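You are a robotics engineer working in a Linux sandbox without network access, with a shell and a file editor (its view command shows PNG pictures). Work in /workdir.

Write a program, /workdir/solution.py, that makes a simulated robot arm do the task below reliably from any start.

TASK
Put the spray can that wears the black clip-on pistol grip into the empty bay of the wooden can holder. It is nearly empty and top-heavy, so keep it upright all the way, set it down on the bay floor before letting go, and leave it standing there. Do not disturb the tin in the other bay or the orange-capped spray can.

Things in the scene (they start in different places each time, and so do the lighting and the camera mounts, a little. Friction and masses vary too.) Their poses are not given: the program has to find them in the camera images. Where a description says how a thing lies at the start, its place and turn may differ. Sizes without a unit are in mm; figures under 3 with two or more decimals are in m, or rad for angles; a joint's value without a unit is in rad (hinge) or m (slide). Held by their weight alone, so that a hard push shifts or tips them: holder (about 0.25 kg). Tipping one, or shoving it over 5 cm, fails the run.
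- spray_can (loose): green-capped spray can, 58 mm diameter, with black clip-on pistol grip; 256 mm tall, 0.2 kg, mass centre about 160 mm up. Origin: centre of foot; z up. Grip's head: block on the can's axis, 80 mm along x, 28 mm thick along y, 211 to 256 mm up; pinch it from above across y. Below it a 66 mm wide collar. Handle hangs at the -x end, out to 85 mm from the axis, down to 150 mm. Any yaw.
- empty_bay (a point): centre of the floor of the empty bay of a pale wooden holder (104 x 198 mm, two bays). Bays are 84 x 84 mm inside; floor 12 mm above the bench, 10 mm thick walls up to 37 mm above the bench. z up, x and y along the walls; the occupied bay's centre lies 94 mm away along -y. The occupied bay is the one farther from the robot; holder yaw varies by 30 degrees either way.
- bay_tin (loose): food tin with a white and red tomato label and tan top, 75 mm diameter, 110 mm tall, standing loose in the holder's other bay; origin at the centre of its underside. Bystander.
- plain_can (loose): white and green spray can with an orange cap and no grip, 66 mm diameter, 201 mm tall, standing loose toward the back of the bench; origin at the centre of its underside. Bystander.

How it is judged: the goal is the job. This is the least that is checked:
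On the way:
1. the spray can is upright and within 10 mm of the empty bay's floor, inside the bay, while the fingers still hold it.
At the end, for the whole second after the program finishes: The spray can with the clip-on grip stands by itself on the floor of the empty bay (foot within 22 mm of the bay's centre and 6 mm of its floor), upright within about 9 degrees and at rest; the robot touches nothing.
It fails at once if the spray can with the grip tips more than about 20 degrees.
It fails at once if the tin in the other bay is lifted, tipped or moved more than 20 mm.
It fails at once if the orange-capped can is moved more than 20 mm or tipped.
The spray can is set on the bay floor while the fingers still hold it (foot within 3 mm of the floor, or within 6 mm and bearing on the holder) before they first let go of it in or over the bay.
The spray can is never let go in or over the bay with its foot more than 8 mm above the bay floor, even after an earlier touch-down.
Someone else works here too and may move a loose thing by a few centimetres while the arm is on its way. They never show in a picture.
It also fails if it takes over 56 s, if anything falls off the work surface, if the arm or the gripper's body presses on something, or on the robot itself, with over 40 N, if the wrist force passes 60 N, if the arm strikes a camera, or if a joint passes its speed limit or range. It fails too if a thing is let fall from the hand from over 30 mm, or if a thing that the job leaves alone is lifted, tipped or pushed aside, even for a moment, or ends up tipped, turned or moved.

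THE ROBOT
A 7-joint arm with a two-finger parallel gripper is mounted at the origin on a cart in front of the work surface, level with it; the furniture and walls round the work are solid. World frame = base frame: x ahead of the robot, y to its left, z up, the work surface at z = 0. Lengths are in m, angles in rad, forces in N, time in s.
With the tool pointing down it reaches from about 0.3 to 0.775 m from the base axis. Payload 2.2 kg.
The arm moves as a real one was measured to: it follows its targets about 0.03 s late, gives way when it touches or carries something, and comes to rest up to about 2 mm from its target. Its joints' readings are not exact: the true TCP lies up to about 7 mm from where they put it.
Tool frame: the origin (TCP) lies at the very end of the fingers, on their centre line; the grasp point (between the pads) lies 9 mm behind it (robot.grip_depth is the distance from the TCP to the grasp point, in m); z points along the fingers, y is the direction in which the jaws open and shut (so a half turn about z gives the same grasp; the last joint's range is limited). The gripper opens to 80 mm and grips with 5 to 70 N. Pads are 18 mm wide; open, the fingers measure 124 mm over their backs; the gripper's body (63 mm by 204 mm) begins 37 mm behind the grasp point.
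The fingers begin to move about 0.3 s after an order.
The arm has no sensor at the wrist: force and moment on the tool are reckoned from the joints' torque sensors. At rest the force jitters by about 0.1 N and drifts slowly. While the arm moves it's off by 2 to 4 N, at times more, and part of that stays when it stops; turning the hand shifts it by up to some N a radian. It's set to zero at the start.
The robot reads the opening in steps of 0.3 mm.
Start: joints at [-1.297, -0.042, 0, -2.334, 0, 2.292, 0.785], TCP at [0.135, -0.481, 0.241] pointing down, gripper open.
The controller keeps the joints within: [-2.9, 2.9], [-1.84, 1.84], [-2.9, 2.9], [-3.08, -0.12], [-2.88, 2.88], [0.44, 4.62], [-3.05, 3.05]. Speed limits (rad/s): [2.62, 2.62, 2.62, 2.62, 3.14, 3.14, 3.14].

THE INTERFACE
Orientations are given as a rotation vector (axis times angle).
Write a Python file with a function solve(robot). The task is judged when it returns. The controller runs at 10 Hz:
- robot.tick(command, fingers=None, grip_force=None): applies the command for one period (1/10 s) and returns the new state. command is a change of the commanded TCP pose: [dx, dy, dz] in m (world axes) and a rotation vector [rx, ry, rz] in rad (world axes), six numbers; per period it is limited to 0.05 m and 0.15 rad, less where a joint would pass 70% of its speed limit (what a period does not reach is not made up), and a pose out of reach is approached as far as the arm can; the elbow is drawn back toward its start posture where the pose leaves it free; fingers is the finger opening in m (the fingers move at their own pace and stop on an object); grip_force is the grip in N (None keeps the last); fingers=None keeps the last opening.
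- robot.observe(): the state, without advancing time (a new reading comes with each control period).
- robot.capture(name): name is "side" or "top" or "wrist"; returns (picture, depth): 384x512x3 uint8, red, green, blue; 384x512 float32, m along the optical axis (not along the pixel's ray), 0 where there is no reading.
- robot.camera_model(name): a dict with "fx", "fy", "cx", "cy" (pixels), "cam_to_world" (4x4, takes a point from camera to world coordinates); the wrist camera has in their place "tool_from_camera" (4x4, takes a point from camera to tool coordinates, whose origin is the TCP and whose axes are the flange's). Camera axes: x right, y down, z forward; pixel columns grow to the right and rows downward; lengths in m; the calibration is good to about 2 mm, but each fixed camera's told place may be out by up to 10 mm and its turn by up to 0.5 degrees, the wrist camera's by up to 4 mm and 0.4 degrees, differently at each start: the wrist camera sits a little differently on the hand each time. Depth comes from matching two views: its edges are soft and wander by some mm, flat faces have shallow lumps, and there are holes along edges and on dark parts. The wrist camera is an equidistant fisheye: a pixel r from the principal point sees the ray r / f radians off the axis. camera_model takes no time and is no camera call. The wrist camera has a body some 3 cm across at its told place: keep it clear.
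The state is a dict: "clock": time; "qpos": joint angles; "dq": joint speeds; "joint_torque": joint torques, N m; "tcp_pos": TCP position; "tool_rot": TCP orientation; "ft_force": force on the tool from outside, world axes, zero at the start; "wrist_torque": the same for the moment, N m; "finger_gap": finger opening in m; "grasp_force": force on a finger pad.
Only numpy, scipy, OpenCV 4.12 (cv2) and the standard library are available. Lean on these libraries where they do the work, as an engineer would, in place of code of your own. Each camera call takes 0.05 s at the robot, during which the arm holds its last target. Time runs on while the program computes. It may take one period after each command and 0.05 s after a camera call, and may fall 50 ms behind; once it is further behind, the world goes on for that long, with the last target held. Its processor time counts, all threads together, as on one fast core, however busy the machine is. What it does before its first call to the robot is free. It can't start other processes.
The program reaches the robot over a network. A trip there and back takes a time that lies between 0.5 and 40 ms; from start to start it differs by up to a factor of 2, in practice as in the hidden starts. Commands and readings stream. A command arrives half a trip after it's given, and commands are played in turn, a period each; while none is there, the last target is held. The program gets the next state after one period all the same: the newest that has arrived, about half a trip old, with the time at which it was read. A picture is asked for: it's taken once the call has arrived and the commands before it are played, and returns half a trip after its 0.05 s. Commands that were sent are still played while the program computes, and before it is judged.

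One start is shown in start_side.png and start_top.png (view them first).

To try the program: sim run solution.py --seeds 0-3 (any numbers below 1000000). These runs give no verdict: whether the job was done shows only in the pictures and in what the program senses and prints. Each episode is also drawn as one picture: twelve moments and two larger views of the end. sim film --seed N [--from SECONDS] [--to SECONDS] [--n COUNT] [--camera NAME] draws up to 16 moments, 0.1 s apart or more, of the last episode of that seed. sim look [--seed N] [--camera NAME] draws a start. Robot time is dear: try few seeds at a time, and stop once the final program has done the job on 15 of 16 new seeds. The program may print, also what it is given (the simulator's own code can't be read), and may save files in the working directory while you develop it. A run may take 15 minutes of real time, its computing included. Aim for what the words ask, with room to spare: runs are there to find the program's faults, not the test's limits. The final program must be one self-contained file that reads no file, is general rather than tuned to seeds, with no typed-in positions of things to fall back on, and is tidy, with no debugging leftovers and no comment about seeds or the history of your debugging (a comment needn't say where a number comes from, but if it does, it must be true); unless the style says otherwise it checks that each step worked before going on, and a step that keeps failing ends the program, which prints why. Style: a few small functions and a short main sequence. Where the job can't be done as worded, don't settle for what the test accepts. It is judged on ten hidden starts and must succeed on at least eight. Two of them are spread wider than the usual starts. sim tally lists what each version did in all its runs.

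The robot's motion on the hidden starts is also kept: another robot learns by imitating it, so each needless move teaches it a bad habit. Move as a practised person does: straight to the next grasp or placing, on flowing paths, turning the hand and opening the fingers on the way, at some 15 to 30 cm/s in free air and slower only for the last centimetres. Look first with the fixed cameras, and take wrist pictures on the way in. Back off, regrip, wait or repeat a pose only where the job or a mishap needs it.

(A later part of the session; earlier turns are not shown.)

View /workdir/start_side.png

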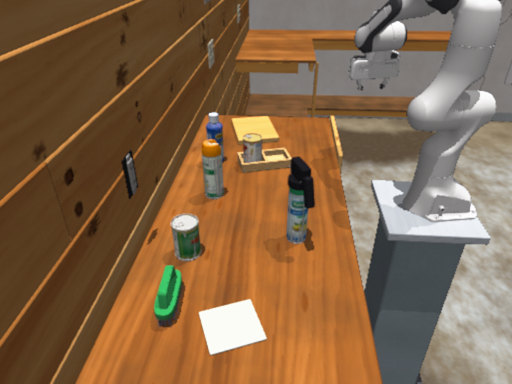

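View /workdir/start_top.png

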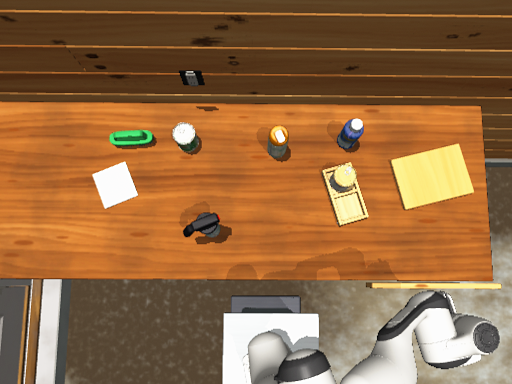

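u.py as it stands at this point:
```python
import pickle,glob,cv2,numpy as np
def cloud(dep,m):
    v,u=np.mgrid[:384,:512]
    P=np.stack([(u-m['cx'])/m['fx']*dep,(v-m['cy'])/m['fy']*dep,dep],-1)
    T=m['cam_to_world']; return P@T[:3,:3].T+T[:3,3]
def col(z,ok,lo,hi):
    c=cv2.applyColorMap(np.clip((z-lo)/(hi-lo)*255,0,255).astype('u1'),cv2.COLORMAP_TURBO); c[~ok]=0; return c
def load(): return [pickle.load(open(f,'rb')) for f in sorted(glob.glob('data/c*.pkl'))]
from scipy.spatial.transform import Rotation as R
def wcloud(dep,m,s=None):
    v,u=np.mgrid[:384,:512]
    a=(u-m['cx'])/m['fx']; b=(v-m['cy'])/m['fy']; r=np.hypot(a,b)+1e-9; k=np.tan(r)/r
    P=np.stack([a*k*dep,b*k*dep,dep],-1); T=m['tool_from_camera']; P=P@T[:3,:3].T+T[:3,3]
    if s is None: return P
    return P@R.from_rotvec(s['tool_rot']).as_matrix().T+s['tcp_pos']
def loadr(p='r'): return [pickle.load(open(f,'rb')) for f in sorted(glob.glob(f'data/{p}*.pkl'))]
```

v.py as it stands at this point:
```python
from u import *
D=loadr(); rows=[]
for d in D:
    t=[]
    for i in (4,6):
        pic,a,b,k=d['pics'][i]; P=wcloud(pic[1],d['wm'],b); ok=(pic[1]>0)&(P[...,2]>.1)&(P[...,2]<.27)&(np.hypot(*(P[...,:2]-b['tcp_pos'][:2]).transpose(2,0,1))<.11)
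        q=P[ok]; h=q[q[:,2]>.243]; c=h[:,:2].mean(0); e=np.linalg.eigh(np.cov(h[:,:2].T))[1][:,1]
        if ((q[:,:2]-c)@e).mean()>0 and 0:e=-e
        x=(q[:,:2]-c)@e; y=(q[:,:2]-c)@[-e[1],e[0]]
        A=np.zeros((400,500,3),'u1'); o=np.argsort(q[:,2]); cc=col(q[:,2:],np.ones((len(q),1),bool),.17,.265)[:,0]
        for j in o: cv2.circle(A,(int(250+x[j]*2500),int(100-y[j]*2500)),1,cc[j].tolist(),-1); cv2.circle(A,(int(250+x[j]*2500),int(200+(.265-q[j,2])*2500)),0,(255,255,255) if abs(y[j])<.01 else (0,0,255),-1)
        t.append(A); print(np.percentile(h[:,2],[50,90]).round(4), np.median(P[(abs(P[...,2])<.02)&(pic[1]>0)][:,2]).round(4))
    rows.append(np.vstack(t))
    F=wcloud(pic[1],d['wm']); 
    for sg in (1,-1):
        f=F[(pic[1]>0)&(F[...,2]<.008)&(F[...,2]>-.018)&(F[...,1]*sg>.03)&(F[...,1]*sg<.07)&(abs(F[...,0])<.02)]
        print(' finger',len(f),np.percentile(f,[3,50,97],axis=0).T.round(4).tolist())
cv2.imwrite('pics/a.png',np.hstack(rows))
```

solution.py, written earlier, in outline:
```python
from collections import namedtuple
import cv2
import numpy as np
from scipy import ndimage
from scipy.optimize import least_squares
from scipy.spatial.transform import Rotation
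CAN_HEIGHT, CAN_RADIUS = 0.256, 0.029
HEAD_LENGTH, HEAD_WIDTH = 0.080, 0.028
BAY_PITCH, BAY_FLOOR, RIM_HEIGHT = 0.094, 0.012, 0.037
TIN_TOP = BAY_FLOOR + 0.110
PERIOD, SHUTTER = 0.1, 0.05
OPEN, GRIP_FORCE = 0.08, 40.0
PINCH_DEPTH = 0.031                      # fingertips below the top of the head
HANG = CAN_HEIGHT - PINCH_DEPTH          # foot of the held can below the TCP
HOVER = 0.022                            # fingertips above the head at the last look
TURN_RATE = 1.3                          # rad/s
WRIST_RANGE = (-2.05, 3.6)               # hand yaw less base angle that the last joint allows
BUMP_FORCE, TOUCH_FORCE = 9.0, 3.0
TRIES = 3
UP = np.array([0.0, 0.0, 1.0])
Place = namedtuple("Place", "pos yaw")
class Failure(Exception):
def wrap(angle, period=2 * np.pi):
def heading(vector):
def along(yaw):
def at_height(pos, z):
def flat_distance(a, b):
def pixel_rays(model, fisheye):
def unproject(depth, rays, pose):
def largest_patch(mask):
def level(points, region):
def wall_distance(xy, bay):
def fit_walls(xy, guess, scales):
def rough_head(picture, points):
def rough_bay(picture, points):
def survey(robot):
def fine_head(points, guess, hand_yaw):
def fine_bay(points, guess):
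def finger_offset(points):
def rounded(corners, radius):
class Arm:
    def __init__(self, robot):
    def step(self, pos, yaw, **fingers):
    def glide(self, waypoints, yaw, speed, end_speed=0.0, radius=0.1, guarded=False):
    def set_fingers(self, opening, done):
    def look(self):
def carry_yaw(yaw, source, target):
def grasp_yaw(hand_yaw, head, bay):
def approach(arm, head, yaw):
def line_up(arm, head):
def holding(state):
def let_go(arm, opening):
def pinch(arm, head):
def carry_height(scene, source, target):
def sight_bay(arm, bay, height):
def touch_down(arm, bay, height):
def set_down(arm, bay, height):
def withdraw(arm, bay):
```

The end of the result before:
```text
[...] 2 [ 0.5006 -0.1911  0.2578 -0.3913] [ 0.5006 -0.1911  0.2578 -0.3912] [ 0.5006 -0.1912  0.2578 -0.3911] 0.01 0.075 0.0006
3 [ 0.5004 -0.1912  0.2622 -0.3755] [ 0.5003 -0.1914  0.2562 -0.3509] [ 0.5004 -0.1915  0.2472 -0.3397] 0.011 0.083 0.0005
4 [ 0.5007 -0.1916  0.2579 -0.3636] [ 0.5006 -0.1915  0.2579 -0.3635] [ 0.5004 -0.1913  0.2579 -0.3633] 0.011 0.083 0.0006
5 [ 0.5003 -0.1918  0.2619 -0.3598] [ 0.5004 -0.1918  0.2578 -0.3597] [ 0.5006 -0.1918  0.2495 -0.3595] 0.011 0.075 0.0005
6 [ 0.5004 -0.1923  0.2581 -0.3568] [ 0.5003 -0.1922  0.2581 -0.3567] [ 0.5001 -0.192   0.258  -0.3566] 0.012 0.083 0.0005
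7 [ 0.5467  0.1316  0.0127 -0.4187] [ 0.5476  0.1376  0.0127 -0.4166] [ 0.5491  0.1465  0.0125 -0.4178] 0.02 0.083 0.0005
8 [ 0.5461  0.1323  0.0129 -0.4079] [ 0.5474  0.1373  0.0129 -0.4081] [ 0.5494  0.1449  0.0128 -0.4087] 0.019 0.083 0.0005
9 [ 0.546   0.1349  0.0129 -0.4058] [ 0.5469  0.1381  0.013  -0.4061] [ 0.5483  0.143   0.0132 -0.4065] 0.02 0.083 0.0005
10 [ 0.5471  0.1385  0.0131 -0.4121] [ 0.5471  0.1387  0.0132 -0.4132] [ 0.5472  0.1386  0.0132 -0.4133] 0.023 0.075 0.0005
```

```bash
cd /workdir; cat > tail.py <<'E'

_solve=solve
def solve(robot):
    import pickle,time
    log=[];pics=[];ev=[]
    class W:
        def __getattr__(s,n): return getattr(robot,n)
        def tick(s,c,**k):
            st=robot.tick(c,**k); log.append((st,np.array(c),k)); return st
        def capture(s,n):
            r=robot.capture(n); pics.append((n,r,robot.observe(),len(log))); return r
    G=globals(); last={}
    def spy(n):
        f=G[n]
        def g(*a,**k):
            r=f(*a,**k); last[n]=(a,r)
            print(n,round(robot.observe()['clock'],2),np.r_[r.pos,r.yaw].round(4) if isinstance(r,Place) else r); return r
        G[n]=g
    for n in ('rough_head','rough_bay','fine_head','fine_bay','touch_down','carry_height'): spy(n)
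    _solve(W())
    if 'touch_down' in last:
        arm,bay,_=last['touch_down'][0]; h=last['fine_head'][1]
        if h:
            arm.glide([arm.pos+[0,0,.05],arm.pos+.05*UP+.13*along(arm.yaw+np.pi/2)],arm.yaw,.2)
            for _ in range(2): arm.step(arm.pos,arm.yaw)
            P=arm.look(); b=fine_bay(P,bay); h2=fine_head(P,h,arm.yaw)
            if b: print('ERR mm',((h.pos-b.pos)*1e3).round(1), h2 and ((h2.pos-b.pos)*1e3).round(1))
    pickle.dump(dict(log=log,pics=pics,wm=robot.camera_model('wrist'),top_m=robot.camera_model('top')),open('data/d%d.pkl'%time.time_ns(),'wb'))
E
cat solution.py tail.py > dev.py; sim run dev.py --seeds 0-3
```

```text
seed 0: ran (13.31 s, 0.14 s of it while the program computed)
  peaks (forces smoothed over 0.04 s; joint_speed as a share of its limit): {'wrist_N': 3.54, 'joint_speed': 0.37}
  printed:
    rough_head 0.15 [ 0.3971 -0.2545  0.256   2.261 ]
    rough_bay 0.15 [ 0.5442  0.207   0.012  -0.4538]
    fine_head 1.62 [ 0.3912 -0.2573  0.2612 -0.8835]
    fine_head 2.61 [ 0.3922 -0.2569  0.2605 -0.8731]
    carry_height 4.21 0.382
    fine_bay 6.69 [ 0.5452  0.2082  0.0209 -0.4778]
    touch_down 9.49 True
    fine_head 10.87 [ 0.5452  0.2059  0.2732 -0.3388]
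    The can stands in the bay.
    fine_bay 11.94 [ 0.5455  0.2144  0.0187 -0.4878]
    fine_head 11.94 [ 0.5456  0.2086  0.2724 -0.313 ]
    ERR mm [-2.000e-01 -8.500e+00  2.545e+02] [ 1.000e-01 -5.700e+00  2.537e+02]
seed 1: ran (14.07 s, 0.09 s of it while the program computed)
  peaks (forces smoothed over 0.04 s; joint_speed as a share of its limit): {'wrist_N': 5.35, 'joint_speed': 0.38}
  printed:
    rough_head 0.16 [0.5471 0.2147 0.256  2.4248]
    rough_bay 0.16 [ 0.5963 -0.0914  0.012   0.4538]
    fine_head 3.63 [ 0.5568  0.1982  0.2593 -0.7965]
    fine_head 4.61 [ 0.558   0.1983  0.2598 -0.7936]
    carry_height 6.21 0.382
    fine_bay 7.59 [ 0.6012 -0.0993  0.0147  0.441 ]
    touch_down 10.29 True
    fine_head 11.68 [ 0.6004 -0.0982  0.2718 -0.7886]
    The can stands in the bay.
    fine_bay 12.76 None
    fine_head 12.76 [ 0.6008 -0.0962  0.2709 -0.7925]
seed 2: ran (12.77 s, 0.09 s of it while the program computed)
  peaks (forces smoothed over 0.04 s; joint_speed as a share of its limit): {'wrist_N': 5.31, 'joint_speed': 0.24}
  printed:
    rough_head 0.16 [ 0.5028 -0.1838  0.256   2.933 ]
    rough_bay 0.16 [ 0.5596  0.1464  0.012  -0.4538]
    fine_head 2.14 [ 0.5001 -0.1916  0.2579 -0.3731]
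    fine_head 3.12 [ 0.5004 -0.1908  0.2579 -0.3543]
    carry_height 4.72 0.382
    fine_bay 6.4 [ 0.5473  0.1368  0.0131 -0.4075]
    touch_down 9.0 True
    fine_head 10.38 [ 0.5475  0.1359  0.27   -0.1716]
    The can stands in the bay.
    fine_bay 11.47 [ 0.5457  0.141   0.0131 -0.4144]
    fine_head 11.47 [ 0.5456  0.1375  0.2695 -0.1797]
    ERR mm [  1.8  -5.  256.9] [-1.000e-01 -3.500e+00  2.564e+02]
seed 3: ran (15.66 s, 0.09 s of it while the program computed)
  peaks (forces smoothed over 0.04 s; joint_speed as a share of its limit): {'wrist_N': 4.25, 'joint_speed': 0.24}; upsets: ['spray_can was moved 25 mm at 4.6 s']
  printed:
    rough_head 0.17 [ 0.344   0.2881  0.256  -3.0286]
    rough_bay 0.17 [ 0.4279 -0.133   0.012   0.1745]
    fine_head 3.77 [0.3383 0.2996 0.2599 0.0448]
    fine_head 4.86 [0.326  0.3207 0.2602 0.0848]
    fine_head 5.35 [0.3262 0.3211 0.2599 0.0609]
    carry_height 7.05 0.382
    fine_bay 9.34 [ 0.4243 -0.1124  0.014   0.0712]
    touch_down 11.84 True
    fine_head 13.24 [ 0.422  -0.1114  0.2714  0.0725]
    The can stands in the bay.
    fine_bay 14.34 [ 0.4249 -0.115   0.0153  0.0767]
    fine_head 14.34 [ 0.4215 -0.1092  0.2707  0.0597]
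    ERR mm [ -2.9   3.6 256. ] [ -3.4   5.7 255.3]
seed 0 drawn, picture: /workdir/pics/film_20_0.png
seed 1 drawn, picture: /workdir/pics/film_20_1.png
seed 2 drawn, picture: /workdir/pics/film_20_2.png
seed 3 drawn, picture: /workdir/pics/film_20_3.png
4 run
```

View /workdir/pics/film_20_0.png

```bash
cd /workdir; cat > v.py <<'E'
from u import *
np.set_printoptions(precision=4,suppress=True,linewidth=200)
D=loadr('d')[-4:]
cv2.imwrite('pics/a.png',np.vstack([np.hstack([p[1][0][:,:,::-1] for p in d['pics'][-4:]]) for d in D]))
d=D[0]; p=d['log'][0][0]['tcp_pos']*0
for s,c,k in d['log']:
    print(round(s['clock'],2),s['tcp_pos'],round(np.linalg.norm(c[:3])*10,3),round(c[5]*10,2),s['ft_force'].round(1),round(s['finger_gap'],4),round(s['grasp_force'],1),k.get('fingers',''))
for d in D:
    i=[j for j,l in enumerate(d['log']) if l[2].get('fingers')==.06][0]
    print(np.array([[l[0]['tcp_pos'][2]*1000,l[1][2]*1000,l[0]['ft_force'][2]] for l in d['log'][i-16:i+7]]).T.round(1))
E
python v.py
```

View /workdir/pics/a.png

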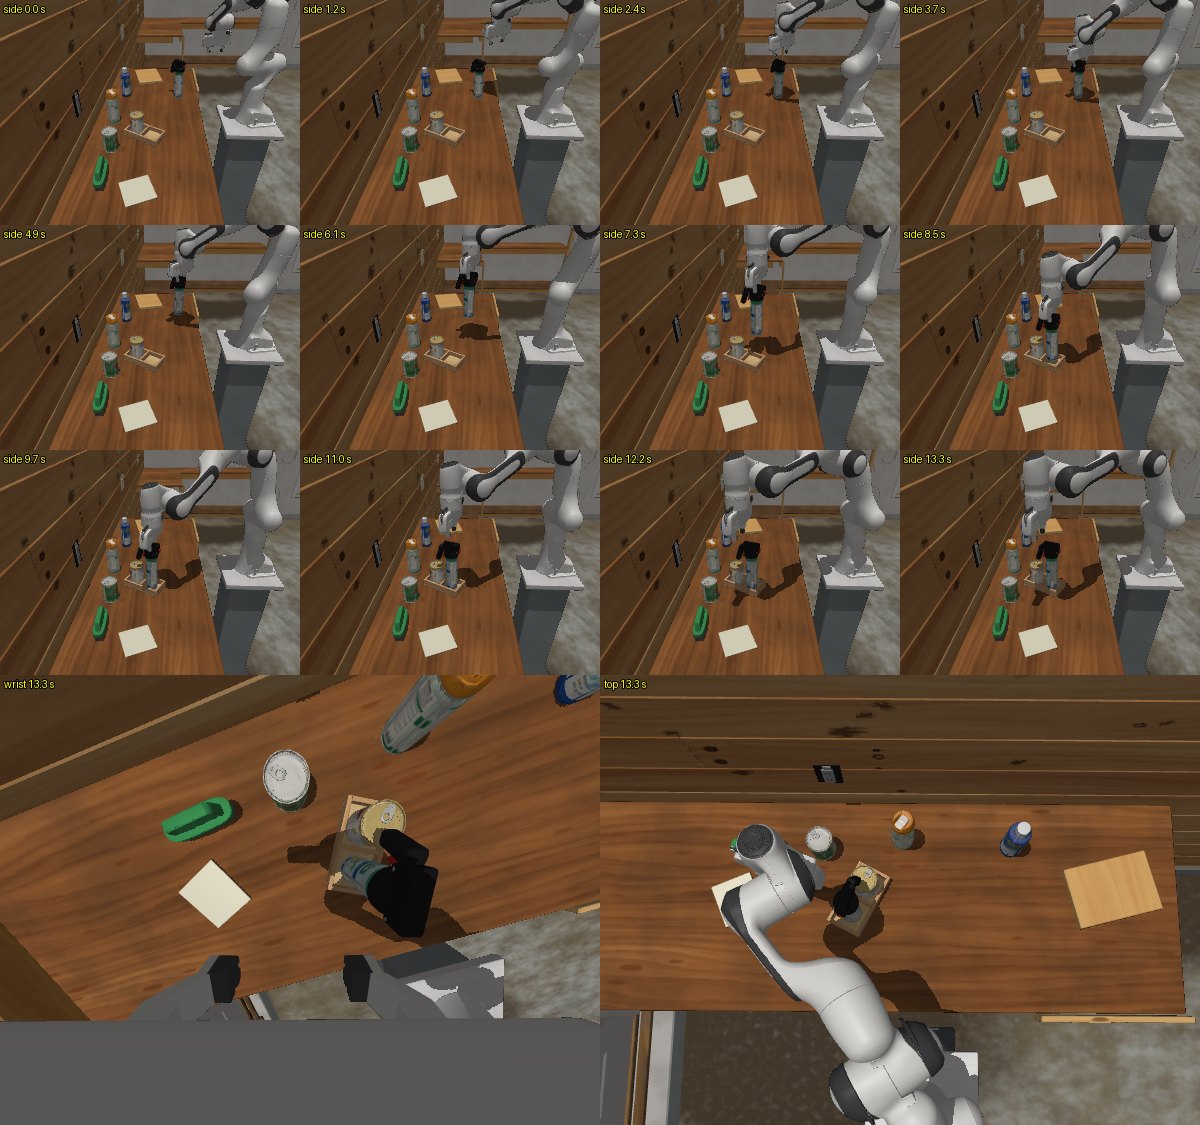

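```text
0.25 [ 0.1355 -0.4807  0.241 ] 0.037 0.06 [-0.8 -0.6 -0.6] 0.0804 0.0 
0.35 [ 0.1392 -0.4794  0.2437] 0.104 0.17 [-2.7 -2.6 -1.5] 0.0804 0.0 
0.45 [ 0.1478 -0.4729  0.2519] 0.162 0.26 [-2.6 -2.2 -2.6] 0.0804 0.0 
0.55 [ 0.16   -0.4623  0.2643] 0.21 0.33 [-2.4 -1.1 -1.8] 0.0804 0.0 
0.65 [ 0.1745 -0.4494  0.2777] 0.249 0.39 [-1.7 -0.7 -0.3] 0.0804 0.0 
0.75 [ 0.1916 -0.4347  0.2911] 0.277 0.42 [-2.1  0.1 -2.1] 0.0804 0.0 
0.85 [ 0.2111 -0.418   0.3049] 0.296 0.44 [-1.5 -1.1 -0.2] 0.0804 0.0 
0.95 [ 0.2317 -0.3994  0.3176] 0.305 0.44 [-2.7 -1.4 -0.6] 0.0804 0.0 
1.05 [ 0.253  -0.3801  0.3283] 0.305 0.42 [-2.7 -0.4 -1.4] 0.0804 0.0 
1.15 [ 0.275  -0.361   0.3371] 0.295 0.39 [-2.6 -0.9 -1.3] 0.0804 0.0 
1.25 [ 0.2962 -0.3427  0.3435] 0.275 0.33 [-2.8 -1.7  0.3] 0.0804 0.0 
1.35 [ 0.3157 -0.3257  0.3474] 0.246 0.26 [-3.3 -1.5 -0.2] 0.0804 0.0 
1.45 [ 0.3323 -0.3105  0.3498] 0.207 0.17 [-2.5  0.1 -0.8] 0.0804 0.0 
1.55 [ 0.3457 -0.298   0.351 ] 0.158 0.06 [-3.4  0.  -0.5] 0.0804 0.0 
1.73 [ 0.3548 -0.2906  0.3501] 0.131 -0.0 [-3.8 -0.8 -1.3] 0.0804 0.0 
1.82 [ 0.3622 -0.2836  0.3485] 0.13 -0.0 [-2.6 -1.7 -0.1] 0.0804 0.0 
1.93 [ 0.3743 -0.2716  0.344 ] 0.128 -0.0 [-1.1  0.8 -0.8] 0.0804 0.0 
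2.02 [ 0.3818 -0.2648  0.3358] 0.124 -0.0 [-2.   2.1 -0.7] 0.0804 0.0 
2.12 [ 0.3853 -0.2624  0.3247] 0.117 -0.0 [-3.7  0.5 -1.7] 0.0804 0.0 
2.23 [ 0.3884 -0.2598  0.3135] 0.108 -0.0 [-4.   0.7 -0.5] 0.0804 0.0 
2.33 [ 0.3903 -0.2577  0.3035] 0.097 -0.0 [-3.2  0.8  0.2] 0.0804 0.0 
2.42 [ 0.3907 -0.2573  0.2946] 0.084 -0.0 [-3.3  0.4 -0.3] 0.0804 0.0 
2.52 [ 0.3908 -0.2575  0.2868] 0.068 -0.0 [-2.3 -0.1 -0.1] 0.0804 0.0 
2.71 [ 0.3912 -0.2574  0.2809] 0.074 0.01 [-1.6 -0.   1. ] 0.0804 0.0 
2.81 [ 0.3911 -0.2568  0.2748] 0.094 0.01 [-2.4 -0.2  1.1] 0.0804 0.0 
2.91 [ 0.3915 -0.2565  0.2624] 0.103 0.02 [-1.5 -0.1  0.4] 0.0804 0.0 
3.01 [ 0.392  -0.2569  0.2508] 0.1 0.02 [-2.3  1.  -0.4] 0.0804 0.0 
3.11 [ 0.3919 -0.2571  0.2421] 0.085 0.02 [-0.6  0.8 -0.5] 0.0804 0.0 
3.21 [ 0.3918 -0.2569  0.2349] 0.06 0.01 [-1.7 -0.4 -0.2] 0.0804 0.0 
3.31 [ 0.392  -0.2569  0.23  ] 0.022 0.01 [-2.3  0.1  0.1] 0.0804 0.0 
3.41 [ 0.3921 -0.2572  0.229 ] 0.0 0.0 [-3.   0.1  1. ] 0.0804 0.0 0.0
3.51 [ 0.3922 -0.2571  0.2291] 0.0 0.0 [-3.1  0.3  0.9] 0.0804 0.0 0.0
3.61 [ 0.3922 -0.2571  0.2292] 0.0 0.0 [-3.2  0.3  0.6] 0.0804 0.0 0.0
3.71 [ 0.3922 -0.2571  0.2292] 0.0 0.0 [-3.2  0.2  0.5] 0.0764 0.0 0.0
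3.81 [ 0.3922 -0.2571  0.2293] 0.0 0.0 [-3.2  0.1  0.3] 0.0673 0.0 0.0
3.91 [ 0.3922 -0.2571  0.2293] 0.0 0.0 [-3.1  0.2  0.4] 0.0573 0.0 0.0
4.01 [ 0.3922 -0.2571  0.2294] 0.0 0.0 [-3.2  0.3  0.5] 0.0472 0.0 0.0
4.11 [ 0.3922 -0.2571  0.2294] 0.0 0.0 [-3.3  0.4  0.5] 0.0372 0.0 0.0
4.21 [ 0.3922 -0.2572  0.2295] 0.0 0.0 [-2.6  0.8 -0.4] 0.0278 40.1 0.0
4.31 [ 0.3922 -0.2571  0.2295] 0.017 0.03 [-2.8  0.2 -1.5] 0.0278 39.9 
4.41 [ 0.3924 -0.2571  0.2303] 0.05 0.08 [-3.5  0.4 -4. ] 0.0278 39.9 
4.51 [ 0.3927 -0.2572  0.2358] 0.08 0.13 [-2.7 -0.4 -4.1] 0.0278 39.9 
4.61 [ 0.3927 -0.2574  0.2464] 0.107 0.17 [-3.9  0.6 -4.2] 0.0278 39.9 
4.71 [ 0.3925 -0.2574  0.2589] 0.132 0.21 [-2.8  0.6 -3.3] 0.0278 39.9 
4.81 [ 0.3926 -0.2573  0.2727] 0.155 0.25 [-3.5  0.3 -4.9] 0.0278 39.9 
4.91 [ 0.3929 -0.2569  0.289 ] 0.175 0.27 [-3.4 -0.1 -5.3] 0.0278 39.9 
5.01 [ 0.3937 -0.2543  0.3074] 0.192 0.3 [-4.2 -0.7 -5.4] 0.0278 39.9 
5.11 [ 0.3956 -0.2485  0.3267] 0.207 0.32 [-4.7 -1.2 -4.3] 0.0278 39.9 
5.21 [ 0.3988 -0.2385  0.3454] 0.22 0.33 [-5.2 -2.4 -2.7] 0.0278 39.9 
5.31 [ 0.4039 -0.2231  0.3615] 0.23 0.34 [-2.6 -1.7 -4.4] 0.0278 39.9 
5.41 [ 0.4105 -0.2027  0.3728] 0.238 0.35 [-3.9 -2.1 -1.9] 0.0278 39.9 
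5.51 [ 0.4179 -0.18    0.3788] 0.244 0.35 [-4.  -2.1 -3.7] 0.0278 39.9 
5.61 [ 0.4256 -0.1566  0.3806] 0.247 0.34 [-5.4 -1.  -2.3] 0.0278 39.9 
5.71 [ 0.4335 -0.1331  0.3803] 0.248 0.33 [-3.  -2.8 -3.6] 0.0278 39.9 
5.81 [ 0.4403 -0.1094  0.3799] 0.246 0.32 [-5.1 -0.1 -4.1] 0.0278 39.9 
5.91 [ 0.4469 -0.086   0.3805] 0.241 0.3 [-4.9 -2.6 -2.4] 0.0278 39.9 
6.01 [ 0.4541 -0.0633  0.3808] 0.235 0.27 [-4.7 -0.5 -3.7] 0.0278 39.9 
6.11 [ 0.4614 -0.0416  0.3803] 0.225 0.25 [-5.1 -0.7 -4. ] 0.0278 39.9 
6.21 [ 0.4682 -0.0209  0.3802] 0.213 0.21 [-3.6 -3.1 -3.2] 0.0278 39.9 
6.31 [ 0.4745 -0.0011  0.3804] 0.199 0.17 [-5.2 -0.8 -2.6] 0.0278 39.9 
6.41 [0.4803 0.0174 0.3805] 0.182 0.13 [-4.7 -2.5 -2.3] 0.0278 39.9 
6.51 [0.4858 0.0339 0.3803] 0.163 0.08 [-5.7 -1.9 -2.2] 0.0278 39.9 
6.61 [0.4907 0.0482 0.3803] 0.142 0.03 [-5.3 -1.7 -2.9] 0.0278 39.9 
6.79 [0.495  0.0593 0.3802] 0.139 0.0 [-6.5 -2.9 -3.5] 0.0278 39.9 
6.89 [0.499  0.0707 0.3809] 0.154 0.0 [-5.7 -2.5 -1.8] 0.0278 39.9 
6.99 [0.5046 0.0907 0.3804] 0.166 0.0 [-5.8 -1.1 -3.7] 0.0278 39.9 
7.09 [0.51   0.1073 0.3797] 0.175 0.0 [-6.2 -0.9 -2.9] 0.0278 39.9 
7.19 [0.5161 0.1221 0.3799] 0.181 0.0 [-4.6 -1.6 -3.3] 0.0278 39.9 
7.29 [0.5217 0.1396 0.3798] 0.184 0.0 [-5.  -3.4 -3.2] 0.0278 39.9 
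7.39 [0.527  0.1579 0.3776] 0.184 0.0 [-4.4 -2.1 -2.2] 0.0278 39.9 
7.49 [0.5318 0.1739 0.372 ] 0.181 0.0 [-4.3 -1.3 -1.3] 0.0278 39.9 
7.59 [0.5369 0.1877 0.3621] 0.175 0.0 [-3.9 -0.3 -1.8] 0.0278 39.9 
7.69 [0.5405 0.1983 0.3482] 0.166 0.0 [-4.1 -0.  -1.7] 0.0278 39.9 
7.79 [0.5433 0.2045 0.3334] 0.155 0.0 [-3.9  0.9 -2. ] 0.0278 39.9 
7.89 [0.5444 0.2067 0.3188] 0.14 0.0 [-3.9 -0.5 -1.3] 0.0278 39.9 
7.99 [0.5446 0.2074 0.3057] 0.122 0.0 [-4.8 -1.4 -1.6] 0.0278 39.9 
8.09 [0.5446 0.2076 0.2946] 0.101 0.0 [-3.9  0.4 -1.3] 0.0278 39.9 
8.19 [0.5446 0.2074 0.2854] 0.084 0.0 [-4.3 -1.  -1.6] 0.0278 39.9 
8.29 [0.5446 0.2073 0.2778] 0.072 0.0 [-5.6 -1.4 -0.2] 0.0278 39.9 
8.39 [0.5446 0.2074 0.2713] 0.061 0.0 [-5.9 -1.3 -0.6] 0.0278 39.9 
8.49 [0.5446 0.2074 0.2657] 0.049 0.0 [-4.6 -1.2 -0.9] 0.0278 39.9 
8.59 [0.5446 0.2074 0.2613] 0.037 0.0 [-4.7 -0.7 -1.8] 0.0278 39.9 
8.69 [0.5447 0.2073 0.2582] 0.026 0.0 [-5.1 -1.  -1.5] 0.0278 39.9 
8.79 [0.5447 0.2073 0.2561] 0.02 0.0 [-4.7 -0.9 -1.5] 0.0278 39.9 
8.89 [0.5447 0.2072 0.2544] 0.02 0.0 [-4.8 -0.2 -1.4] 0.0278 39.9 
8.99 [0.5447 0.2071 0.2524] 0.02 0.0 [-5.1 -1.2 -0.9] 0.0278 39.9 
9.09 [0.5448 0.207  0.2503] 0.02 0.0 [-6.  -1.6 -1.4] 0.0278 39.9 
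9.19 [0.5448 0.207  0.2482] 0.02 0.0 [-5.5 -1.9 -0.8] 0.0278 39.9 
9.29 [0.5449 0.2069 0.2463] 0.02 0.0 [-5.1 -1.5 -0.5] 0.0278 39.9 
9.39 [0.5448 0.207  0.2443] 0.02 0.0 [-4.9 -0.8 -1.2] 0.0278 39.9 
9.49 [0.5449 0.207  0.2424] 0.02 0.0 [-5.4 -2.6  6.8] 0.0278 39.9 
9.59 [0.5454 0.2069 0.2424] 0.0 0.0 [-5.4 -1.9  1.7] 0.0278 39.9 0.06
9.69 [0.5454 0.207  0.2424] 0.0 0.0 [-5.3 -2.2  2.4] 0.0278 39.9 0.06
9.79 [0.5454 0.207  0.2424] 0.0 0.0 [-5.3 -2.2  2.4] 0.0278 39.9 0.06
9.89 [0.5453 0.207  0.2423] 0.0 0.0 [-5.3 -2.5  0.3] 0.0318 0.1 0.06
9.99 [0.5452 0.2072 0.2421] 0.0 0.0 [-5.3 -2.4  0.6] 0.0412 0.0 0.06
10.09 [0.5452 0.2072 0.2421] 0.0 0.0 [-5.3 -2.1  0.7] 0.0509 0.0 0.06
10.19 [0.5454 0.2072 0.2424] 0.042 0.0 [-5.3 -2.2 -0.3] 0.0586 0.0 
10.29 [0.5464 0.2075 0.2474] 0.109 0.0 [-4.5 -2.  -3.2] 0.06 0.0 
10.39 [0.5465 0.2075 0.261 ] 0.148 0.0 [-5.2 -0.2 -3.5] 0.06 0.0 
10.49 [0.546  0.2074 0.2794] 0.162 0.0 [-4.7  0.4 -2.3] 0.06 0.0 
10.59 [0.5456 0.2074 0.296 ] 0.148 0.0 [-4.4 -0.4 -1.1] 0.06 0.0 
10.69 [0.5456 0.2073 0.3087] 0.109 0.0 [-3.8 -0.5 -1.5] 0.06 0.0 
10.79 [0.5457 0.2073 0.317 ] 0.042 0.0 [-5.2 -0.7  0. ] 0.06 0.0 
10.97 [0.5456 0.2074 0.3192] 0.066 0.0 [-5.  -0.4 -1.9] 0.06 0.0 
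11.07 [0.5472 0.2094 0.3268] 0.173 0.0 [-5.7 -2.1 -4.3] 0.06 0.0 
11.17 [0.5499 0.2187 0.3469] 0.245 0.0 [-5.7 -4.3 -3.2] 0.06 0.0 
11.27 [0.554  0.2412 0.3651] 0.283 0.0 [-7.6 -3.6  1.2] 0.06 0.0 
11.37 [0.5622 0.2711 0.3684] 0.283 0.0 [-6.6 -2.2  1. ] 0.06 0.0 
11.47 [0.5729 0.2978 0.3646] 0.247 0.0 [-5.3 -1.3 -2.4] 0.06 0.0 
11.57 [0.5808 0.318  0.3641] 0.175 0.0 [-4.2 -0.4 -2.1] 0.06 0.0 
11.67 [0.5845 0.3306 0.3663] 0.066 0.0 [-4.8 -0.5 -0.7] 0.06 0.0 
11.77 [0.5856 0.3334 0.3672] 0.0 0.0 [-4.3 -1.  -0.9] 0.06 0.0 
11.87 [0.5869 0.331  0.3673] 0.0 0.0 [-4.1 -0.9 -1.8] 0.06 0.0 
[[305.7 294.6 285.4 277.8 271.3 265.7 261.3 258.2 256.1 254.4 252.4 250.3 248.2 246.3 244.3 242.4 242.4 242.4 242.4 242.3 242.1 242.1 242.4]
 [-12.2 -10.1  -8.4  -7.2  -6.1  -4.9  -3.7  -2.6  -2.   -2.   -2.   -2.   -2.   -2.   -2.   -2.    0.    0.    0.    0.    0.    0.    4.2]
 [ -1.6  -1.3  -1.6  -0.2  -0.6  -0.9  -1.8  -1.5  -1.5  -1.4  -0.9  -1.4  -0.8  -0.5  -1.2   6.8   1.7   2.4   2.4   0.3   0.6   0.7  -0.3]]
[[313.5 300.  288.3 278.9 271.5 265.1 259.4 255.  251.9 249.9 248.2 246.2 244.1 242.1 240.7 240.6 240.5 240.5 240.5 239.4 237.4 237.4 238. ]
 [-14.7 -12.8 -10.3  -8.4  -7.2  -6.1  -4.9  -3.7  -2.6  -2.   -2.   -2.   -2.   -2.   -2.   -2.    0.    0.    0.    0.    0.    0.    4.2]
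 [ -0.8   0.3  -1.8  -1.4   0.5  -0.6  -0.9  -1.1  -0.3   0.3   0.5  -0.3  -1.2  -0.6   0.5   4.8   5.8   6.3   6.5   1.3   1.5   1.7   0.4]]
[[330.7 315.1 301.6 289.8 280.2 272.4 265.7 259.9 255.3 252.  249.8 248.1 246.2 244.  242.  241.5 241.5 241.5 241.5 241.  239.3 239.1 239.4]
 [-15.4 -14.3 -12.5 -10.2  -8.4  -7.2  -6.1  -4.9  -3.7  -2.6  -2.   -2.   -2.   -2.   -2.   -2.    0.    0.    0.    0.    0.    0.    4.2]
 [ -2.8  -2.9  -2.4  -3.4  -3.6  -2.   -2.1  -2.7  -2.9  -3.   -3.6  -3.8  -3.8  -3.3  -3.9  -0.7   1.6   1.8   1.7  -1.8  -2.   -1.3  -2.4]]
[[312.3 298.6 286.8 277.4 270.  263.6 257.9 253.5 250.4 248.4 246.7 244.7 242.5 240.5 238.6 238.3 238.3 238.3 238.2 237.4 236.1 236.1 236.5]
 [-15.  -13.  -10.4  -8.4  -7.2  -6.1  -4.9  -3.7  -2.6  -2.   -2.   -2.   -2.   -2.   -2.   -2.    0.    0.    0.    0.    0.    0.    4.2]
 [ -2.   -0.8  -2.9  -2.8  -1.9  -0.9  -0.1  -1.   -1.2  -0.9  -1.   -1.5  -1.4  -1.6  -1.4   2.2   4.1   5.    5.3   0.2   0.5   0.7   0.1]]
```

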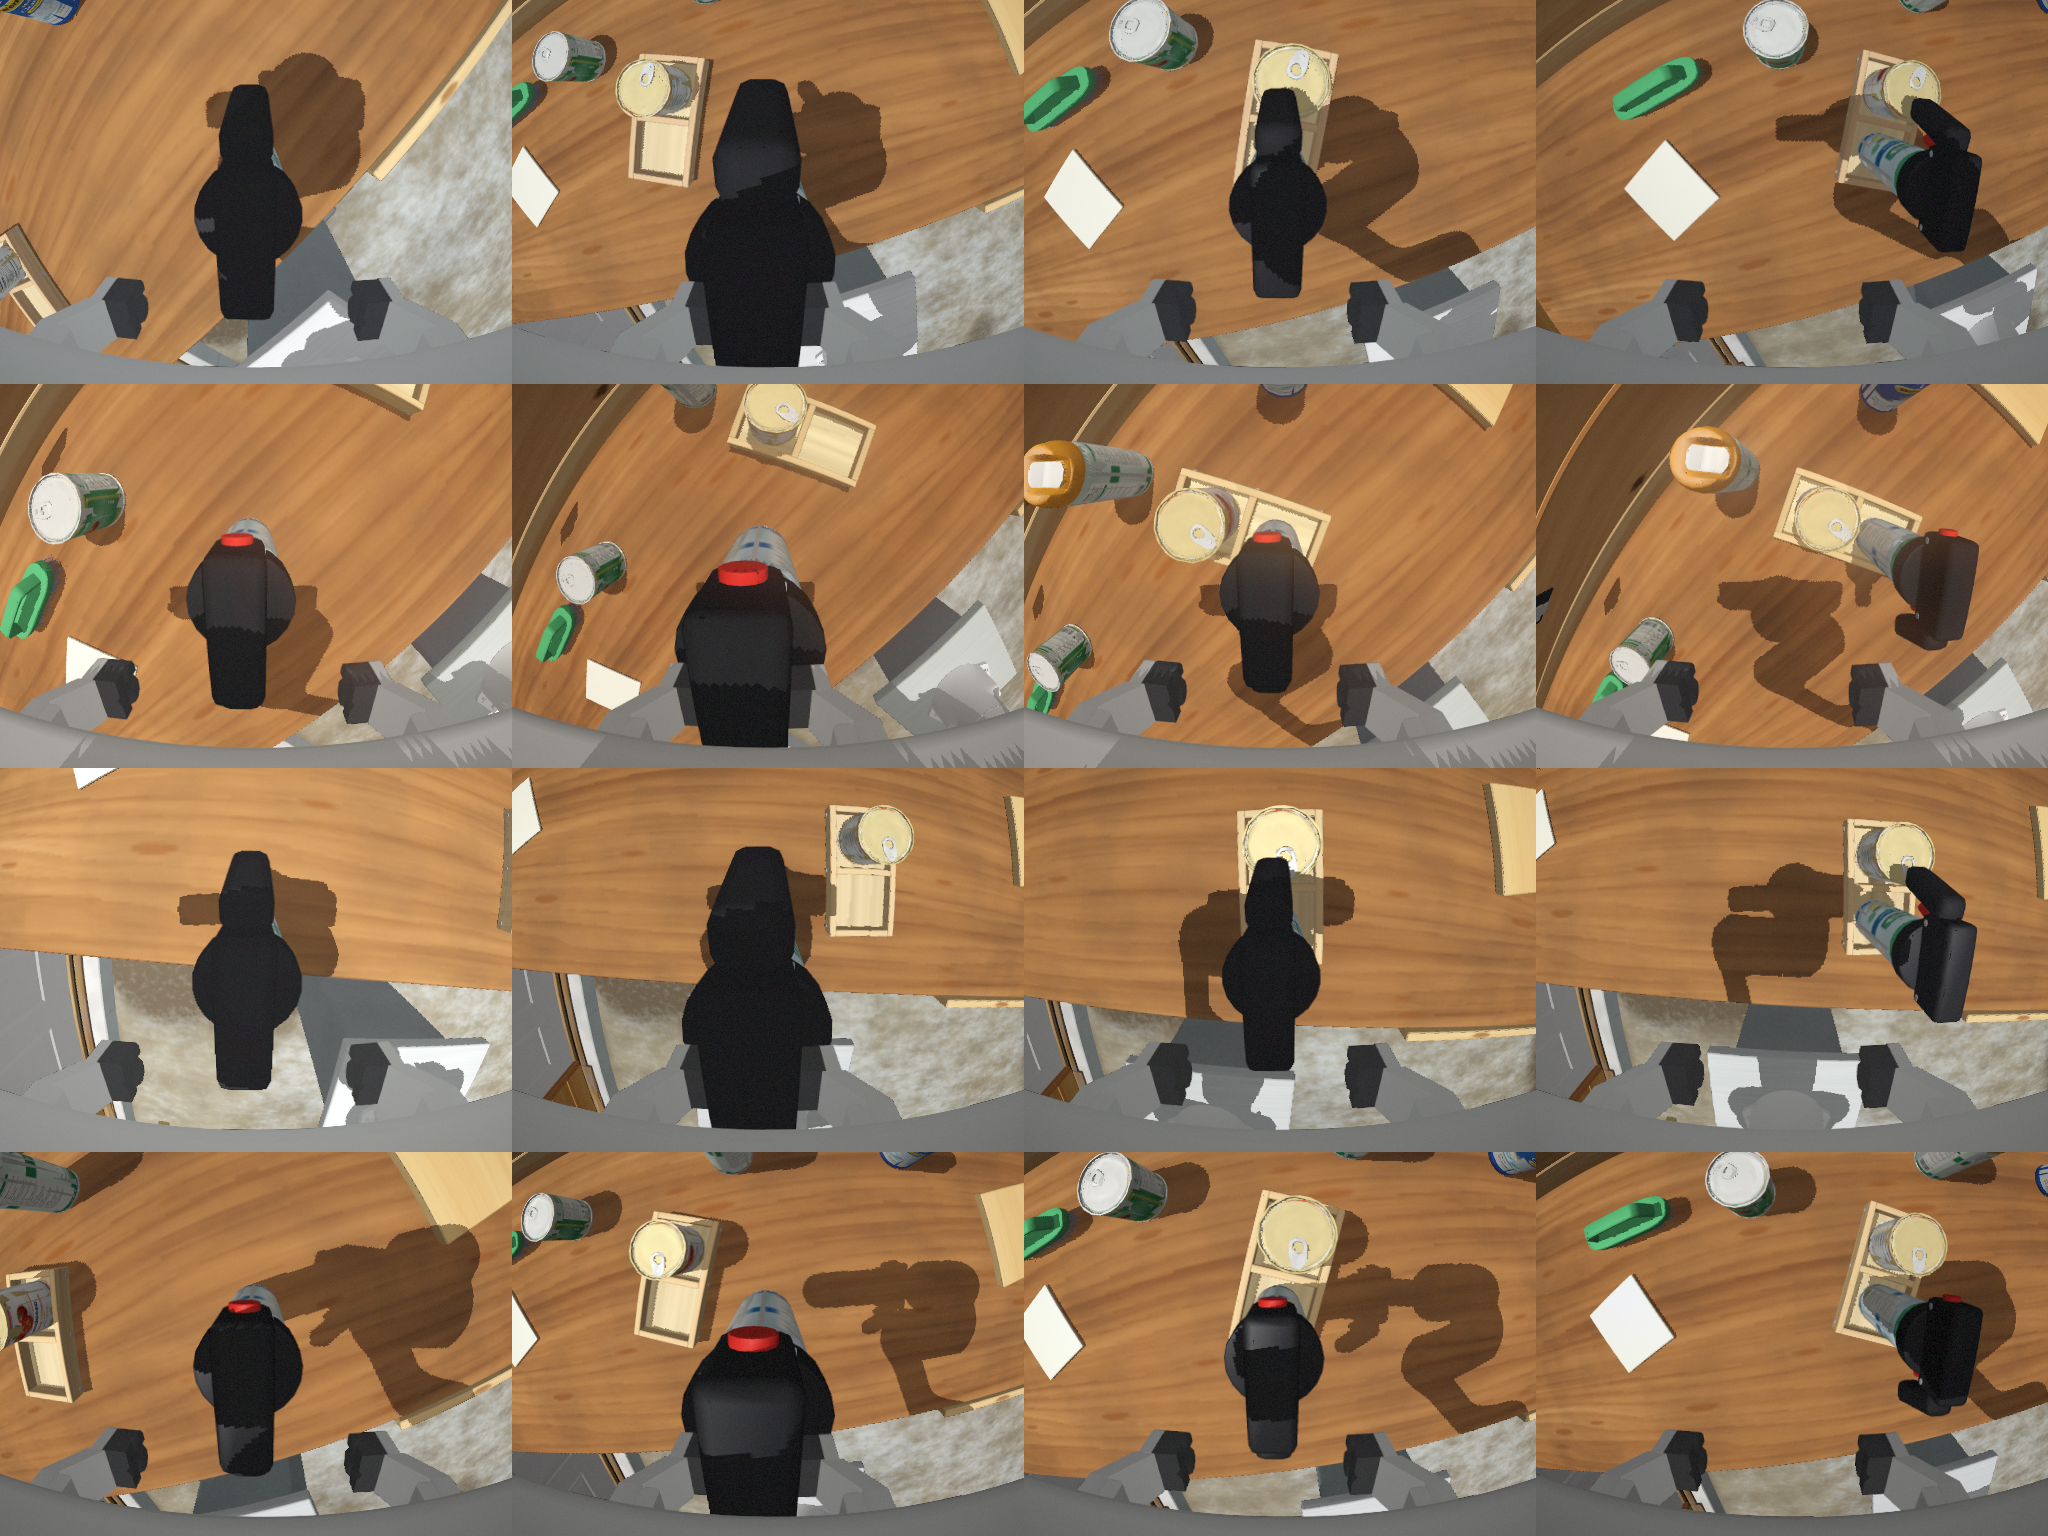

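```bash
cd /workdir; cat > t.py <<'E'
from u import *
import solution as S, time
np.set_printoptions(precision=4,suppress=True,linewidth=200)
class Rb:
    def __init__(s,d): s.d=d
    def camera_model(s,n): return s.d[n+'_m']
    def capture(s,n): return s.d[n]
def pose(a,bb):
    sh=1-.05/(bb['clock']-a['clock'])
    T=np.eye(4); ra,rb=R.from_rotvec(a['tool_rot']),R.from_rotvec(bb['tool_rot']); T[:3,:3]=(ra*(ra.inv()*rb)**sh).as_matrix(); T[:3,3]=a['tcp_pos']*(1-sh)+sh*bb['tcp_pos']; return T
d=loadr()[1]
print([(round(s['clock'],2),s['tcp_pos'][2].round(3)) for s,_,_ in d['log'] if 7.5<s['clock']<8.3])
d=loadr('d')[3]
for d in loadr('d'):
  print([(round(s['clock'],2),s['tcp_pos'][2].round(3)) for s,_,_ in d['log'] if 4.3<s['clock']<4.9])
tiles=[]
for d in loadr('d'):
    d['top']=d['pics'][0][1]; h,b,sc=S.survey(Rb(d)); rays=S.pixel_rays(d['wm'],True)
    row=[]
    for i in (-3,-1):
        n,pic,bb,k=d['pics'][i]; a=d['log'][k-1][0]
        P=S.unproject(pic[1],rays,pose(a,bb)@d['wm']['tool_from_camera'])
        r=S.fine_bay(P,b) or b
        span=S.flat_distance(P,r.pos+.047*S.along(r.yaw)); H=S.level(P,span<.3)[...,2]
        print(np.r_[r.pos,r.yaw],end=' | ')
        for lo in (.034,.036):
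            q=P[(span<.13)&(H>lo)&(H<.043)].astype(float); print(len(q),S.fit_walls(q[:,:2],[*r.pos[:2],r.yaw],(.005,)),end=' ')
        print()
        m=(span<.14)&(H>.005)&(H<.05); q=(P[m]-r.pos); x=q@S.along(r.yaw); y=q@S.along(r.yaw+np.pi/2); z=H[m]
        A=np.zeros((500,500,3),'u1'); cc=col(z[:,None],np.ones((len(z),1),bool),.025,.042)[:,0]
        for j in np.argsort(z): cv2.circle(A,(int(250-y[j]*2200),int(350-x[j]*2200)),1,cc[j].tolist(),-1)
        for w in (.042,.052): cv2.rectangle(A,(int(250-w*2200),int(350-w*2200)),(int(250+w*2200),int(350+w*2200)),(255,255,255))
        row.append(A)
    n,pic,bb,k=d['pics'][-3]; F=S.unproject(pic[1],rays,d['wm']['tool_from_camera'])
    row.append(cv2.resize(col(np.nan_to_num(F[...,2]),pic[1]>0,-.045,.03),(500,375)))
    tiles.append(np.vstack(row))
cv2.imwrite('pics/a.png',np.hstack(tiles))
E
python t.py
```

View /workdir/pics/a.png

```text
[(7.52, np.float64(0.33)), (7.72, np.float64(0.329)), (7.82, np.float64(0.322)), (8.02, np.float64(0.301)), (8.12, np.float64(0.294)), (8.22, np.float64(0.283))]
[(4.31, np.float64(0.229)), (4.41, np.float64(0.23)), (4.51, np.float64(0.236)), (4.61, np.float64(0.246)), (4.71, np.float64(0.259)), (4.81, np.float64(0.273))]
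[(4.33, np.float64(0.302)), (4.43, np.float64(0.292)), (4.53, np.float64(0.285)), (4.71, np.float64(0.279)), (4.81, np.float64(0.273))]
[(4.37, np.float64(0.326)), (4.47, np.float64(0.315)), (4.57, np.float64(0.304)), (4.67, np.float64(0.295)), (4.77, np.float64(0.287))]
[(4.33, np.float64(0.226)), (4.42, np.float64(0.226)), (4.53, np.float64(0.226)), (4.62, np.float64(0.226)), (4.72, np.float64(0.226)), (4.83, np.float64(0.226))]
[ 0.5447  0.2066  0.0209 -0.479 ] | 1411 [ 0.5447  0.2068 -0.4788] 704 [ 0.5446  0.2069 -0.4758] 
[ 0.5448  0.2123  0.0187 -0.485 ] | 1448 [ 0.5449  0.2125 -0.4882] 765 [ 0.5444  0.2126 -0.4899] 
[ 0.6032 -0.0973  0.0146  0.4391] | 1548 [ 0.603  -0.0976  0.4399] 892 [ 0.6033 -0.0975  0.4413] 
[ 0.5963 -0.0914  0.012   0.4538] | 1327 [ 0.603  -0.0991  0.4497] 807 [ 0.603  -0.0988  0.4482] 
[ 0.4243 -0.113   0.014   0.071 ] | 1564 [ 0.4243 -0.113   0.0706] 884 [ 0.4245 -0.1131  0.0728] 
[ 0.4249 -0.1155  0.0153  0.0769] | 1440 [ 0.425  -0.1158  0.0784] 928 [ 0.425  -0.116   0.0799] 
[ 0.5471  0.1362  0.0131 -0.4056] | 1482 [ 0.5471  0.1364 -0.4077] 890 [ 0.5469  0.1364 -0.4055] 
[ 0.5456  0.1404  0.013  -0.4128] | 1503 [ 0.5456  0.1403 -0.4115] 934 [ 0.5456  0.1402 -0.4121]
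```

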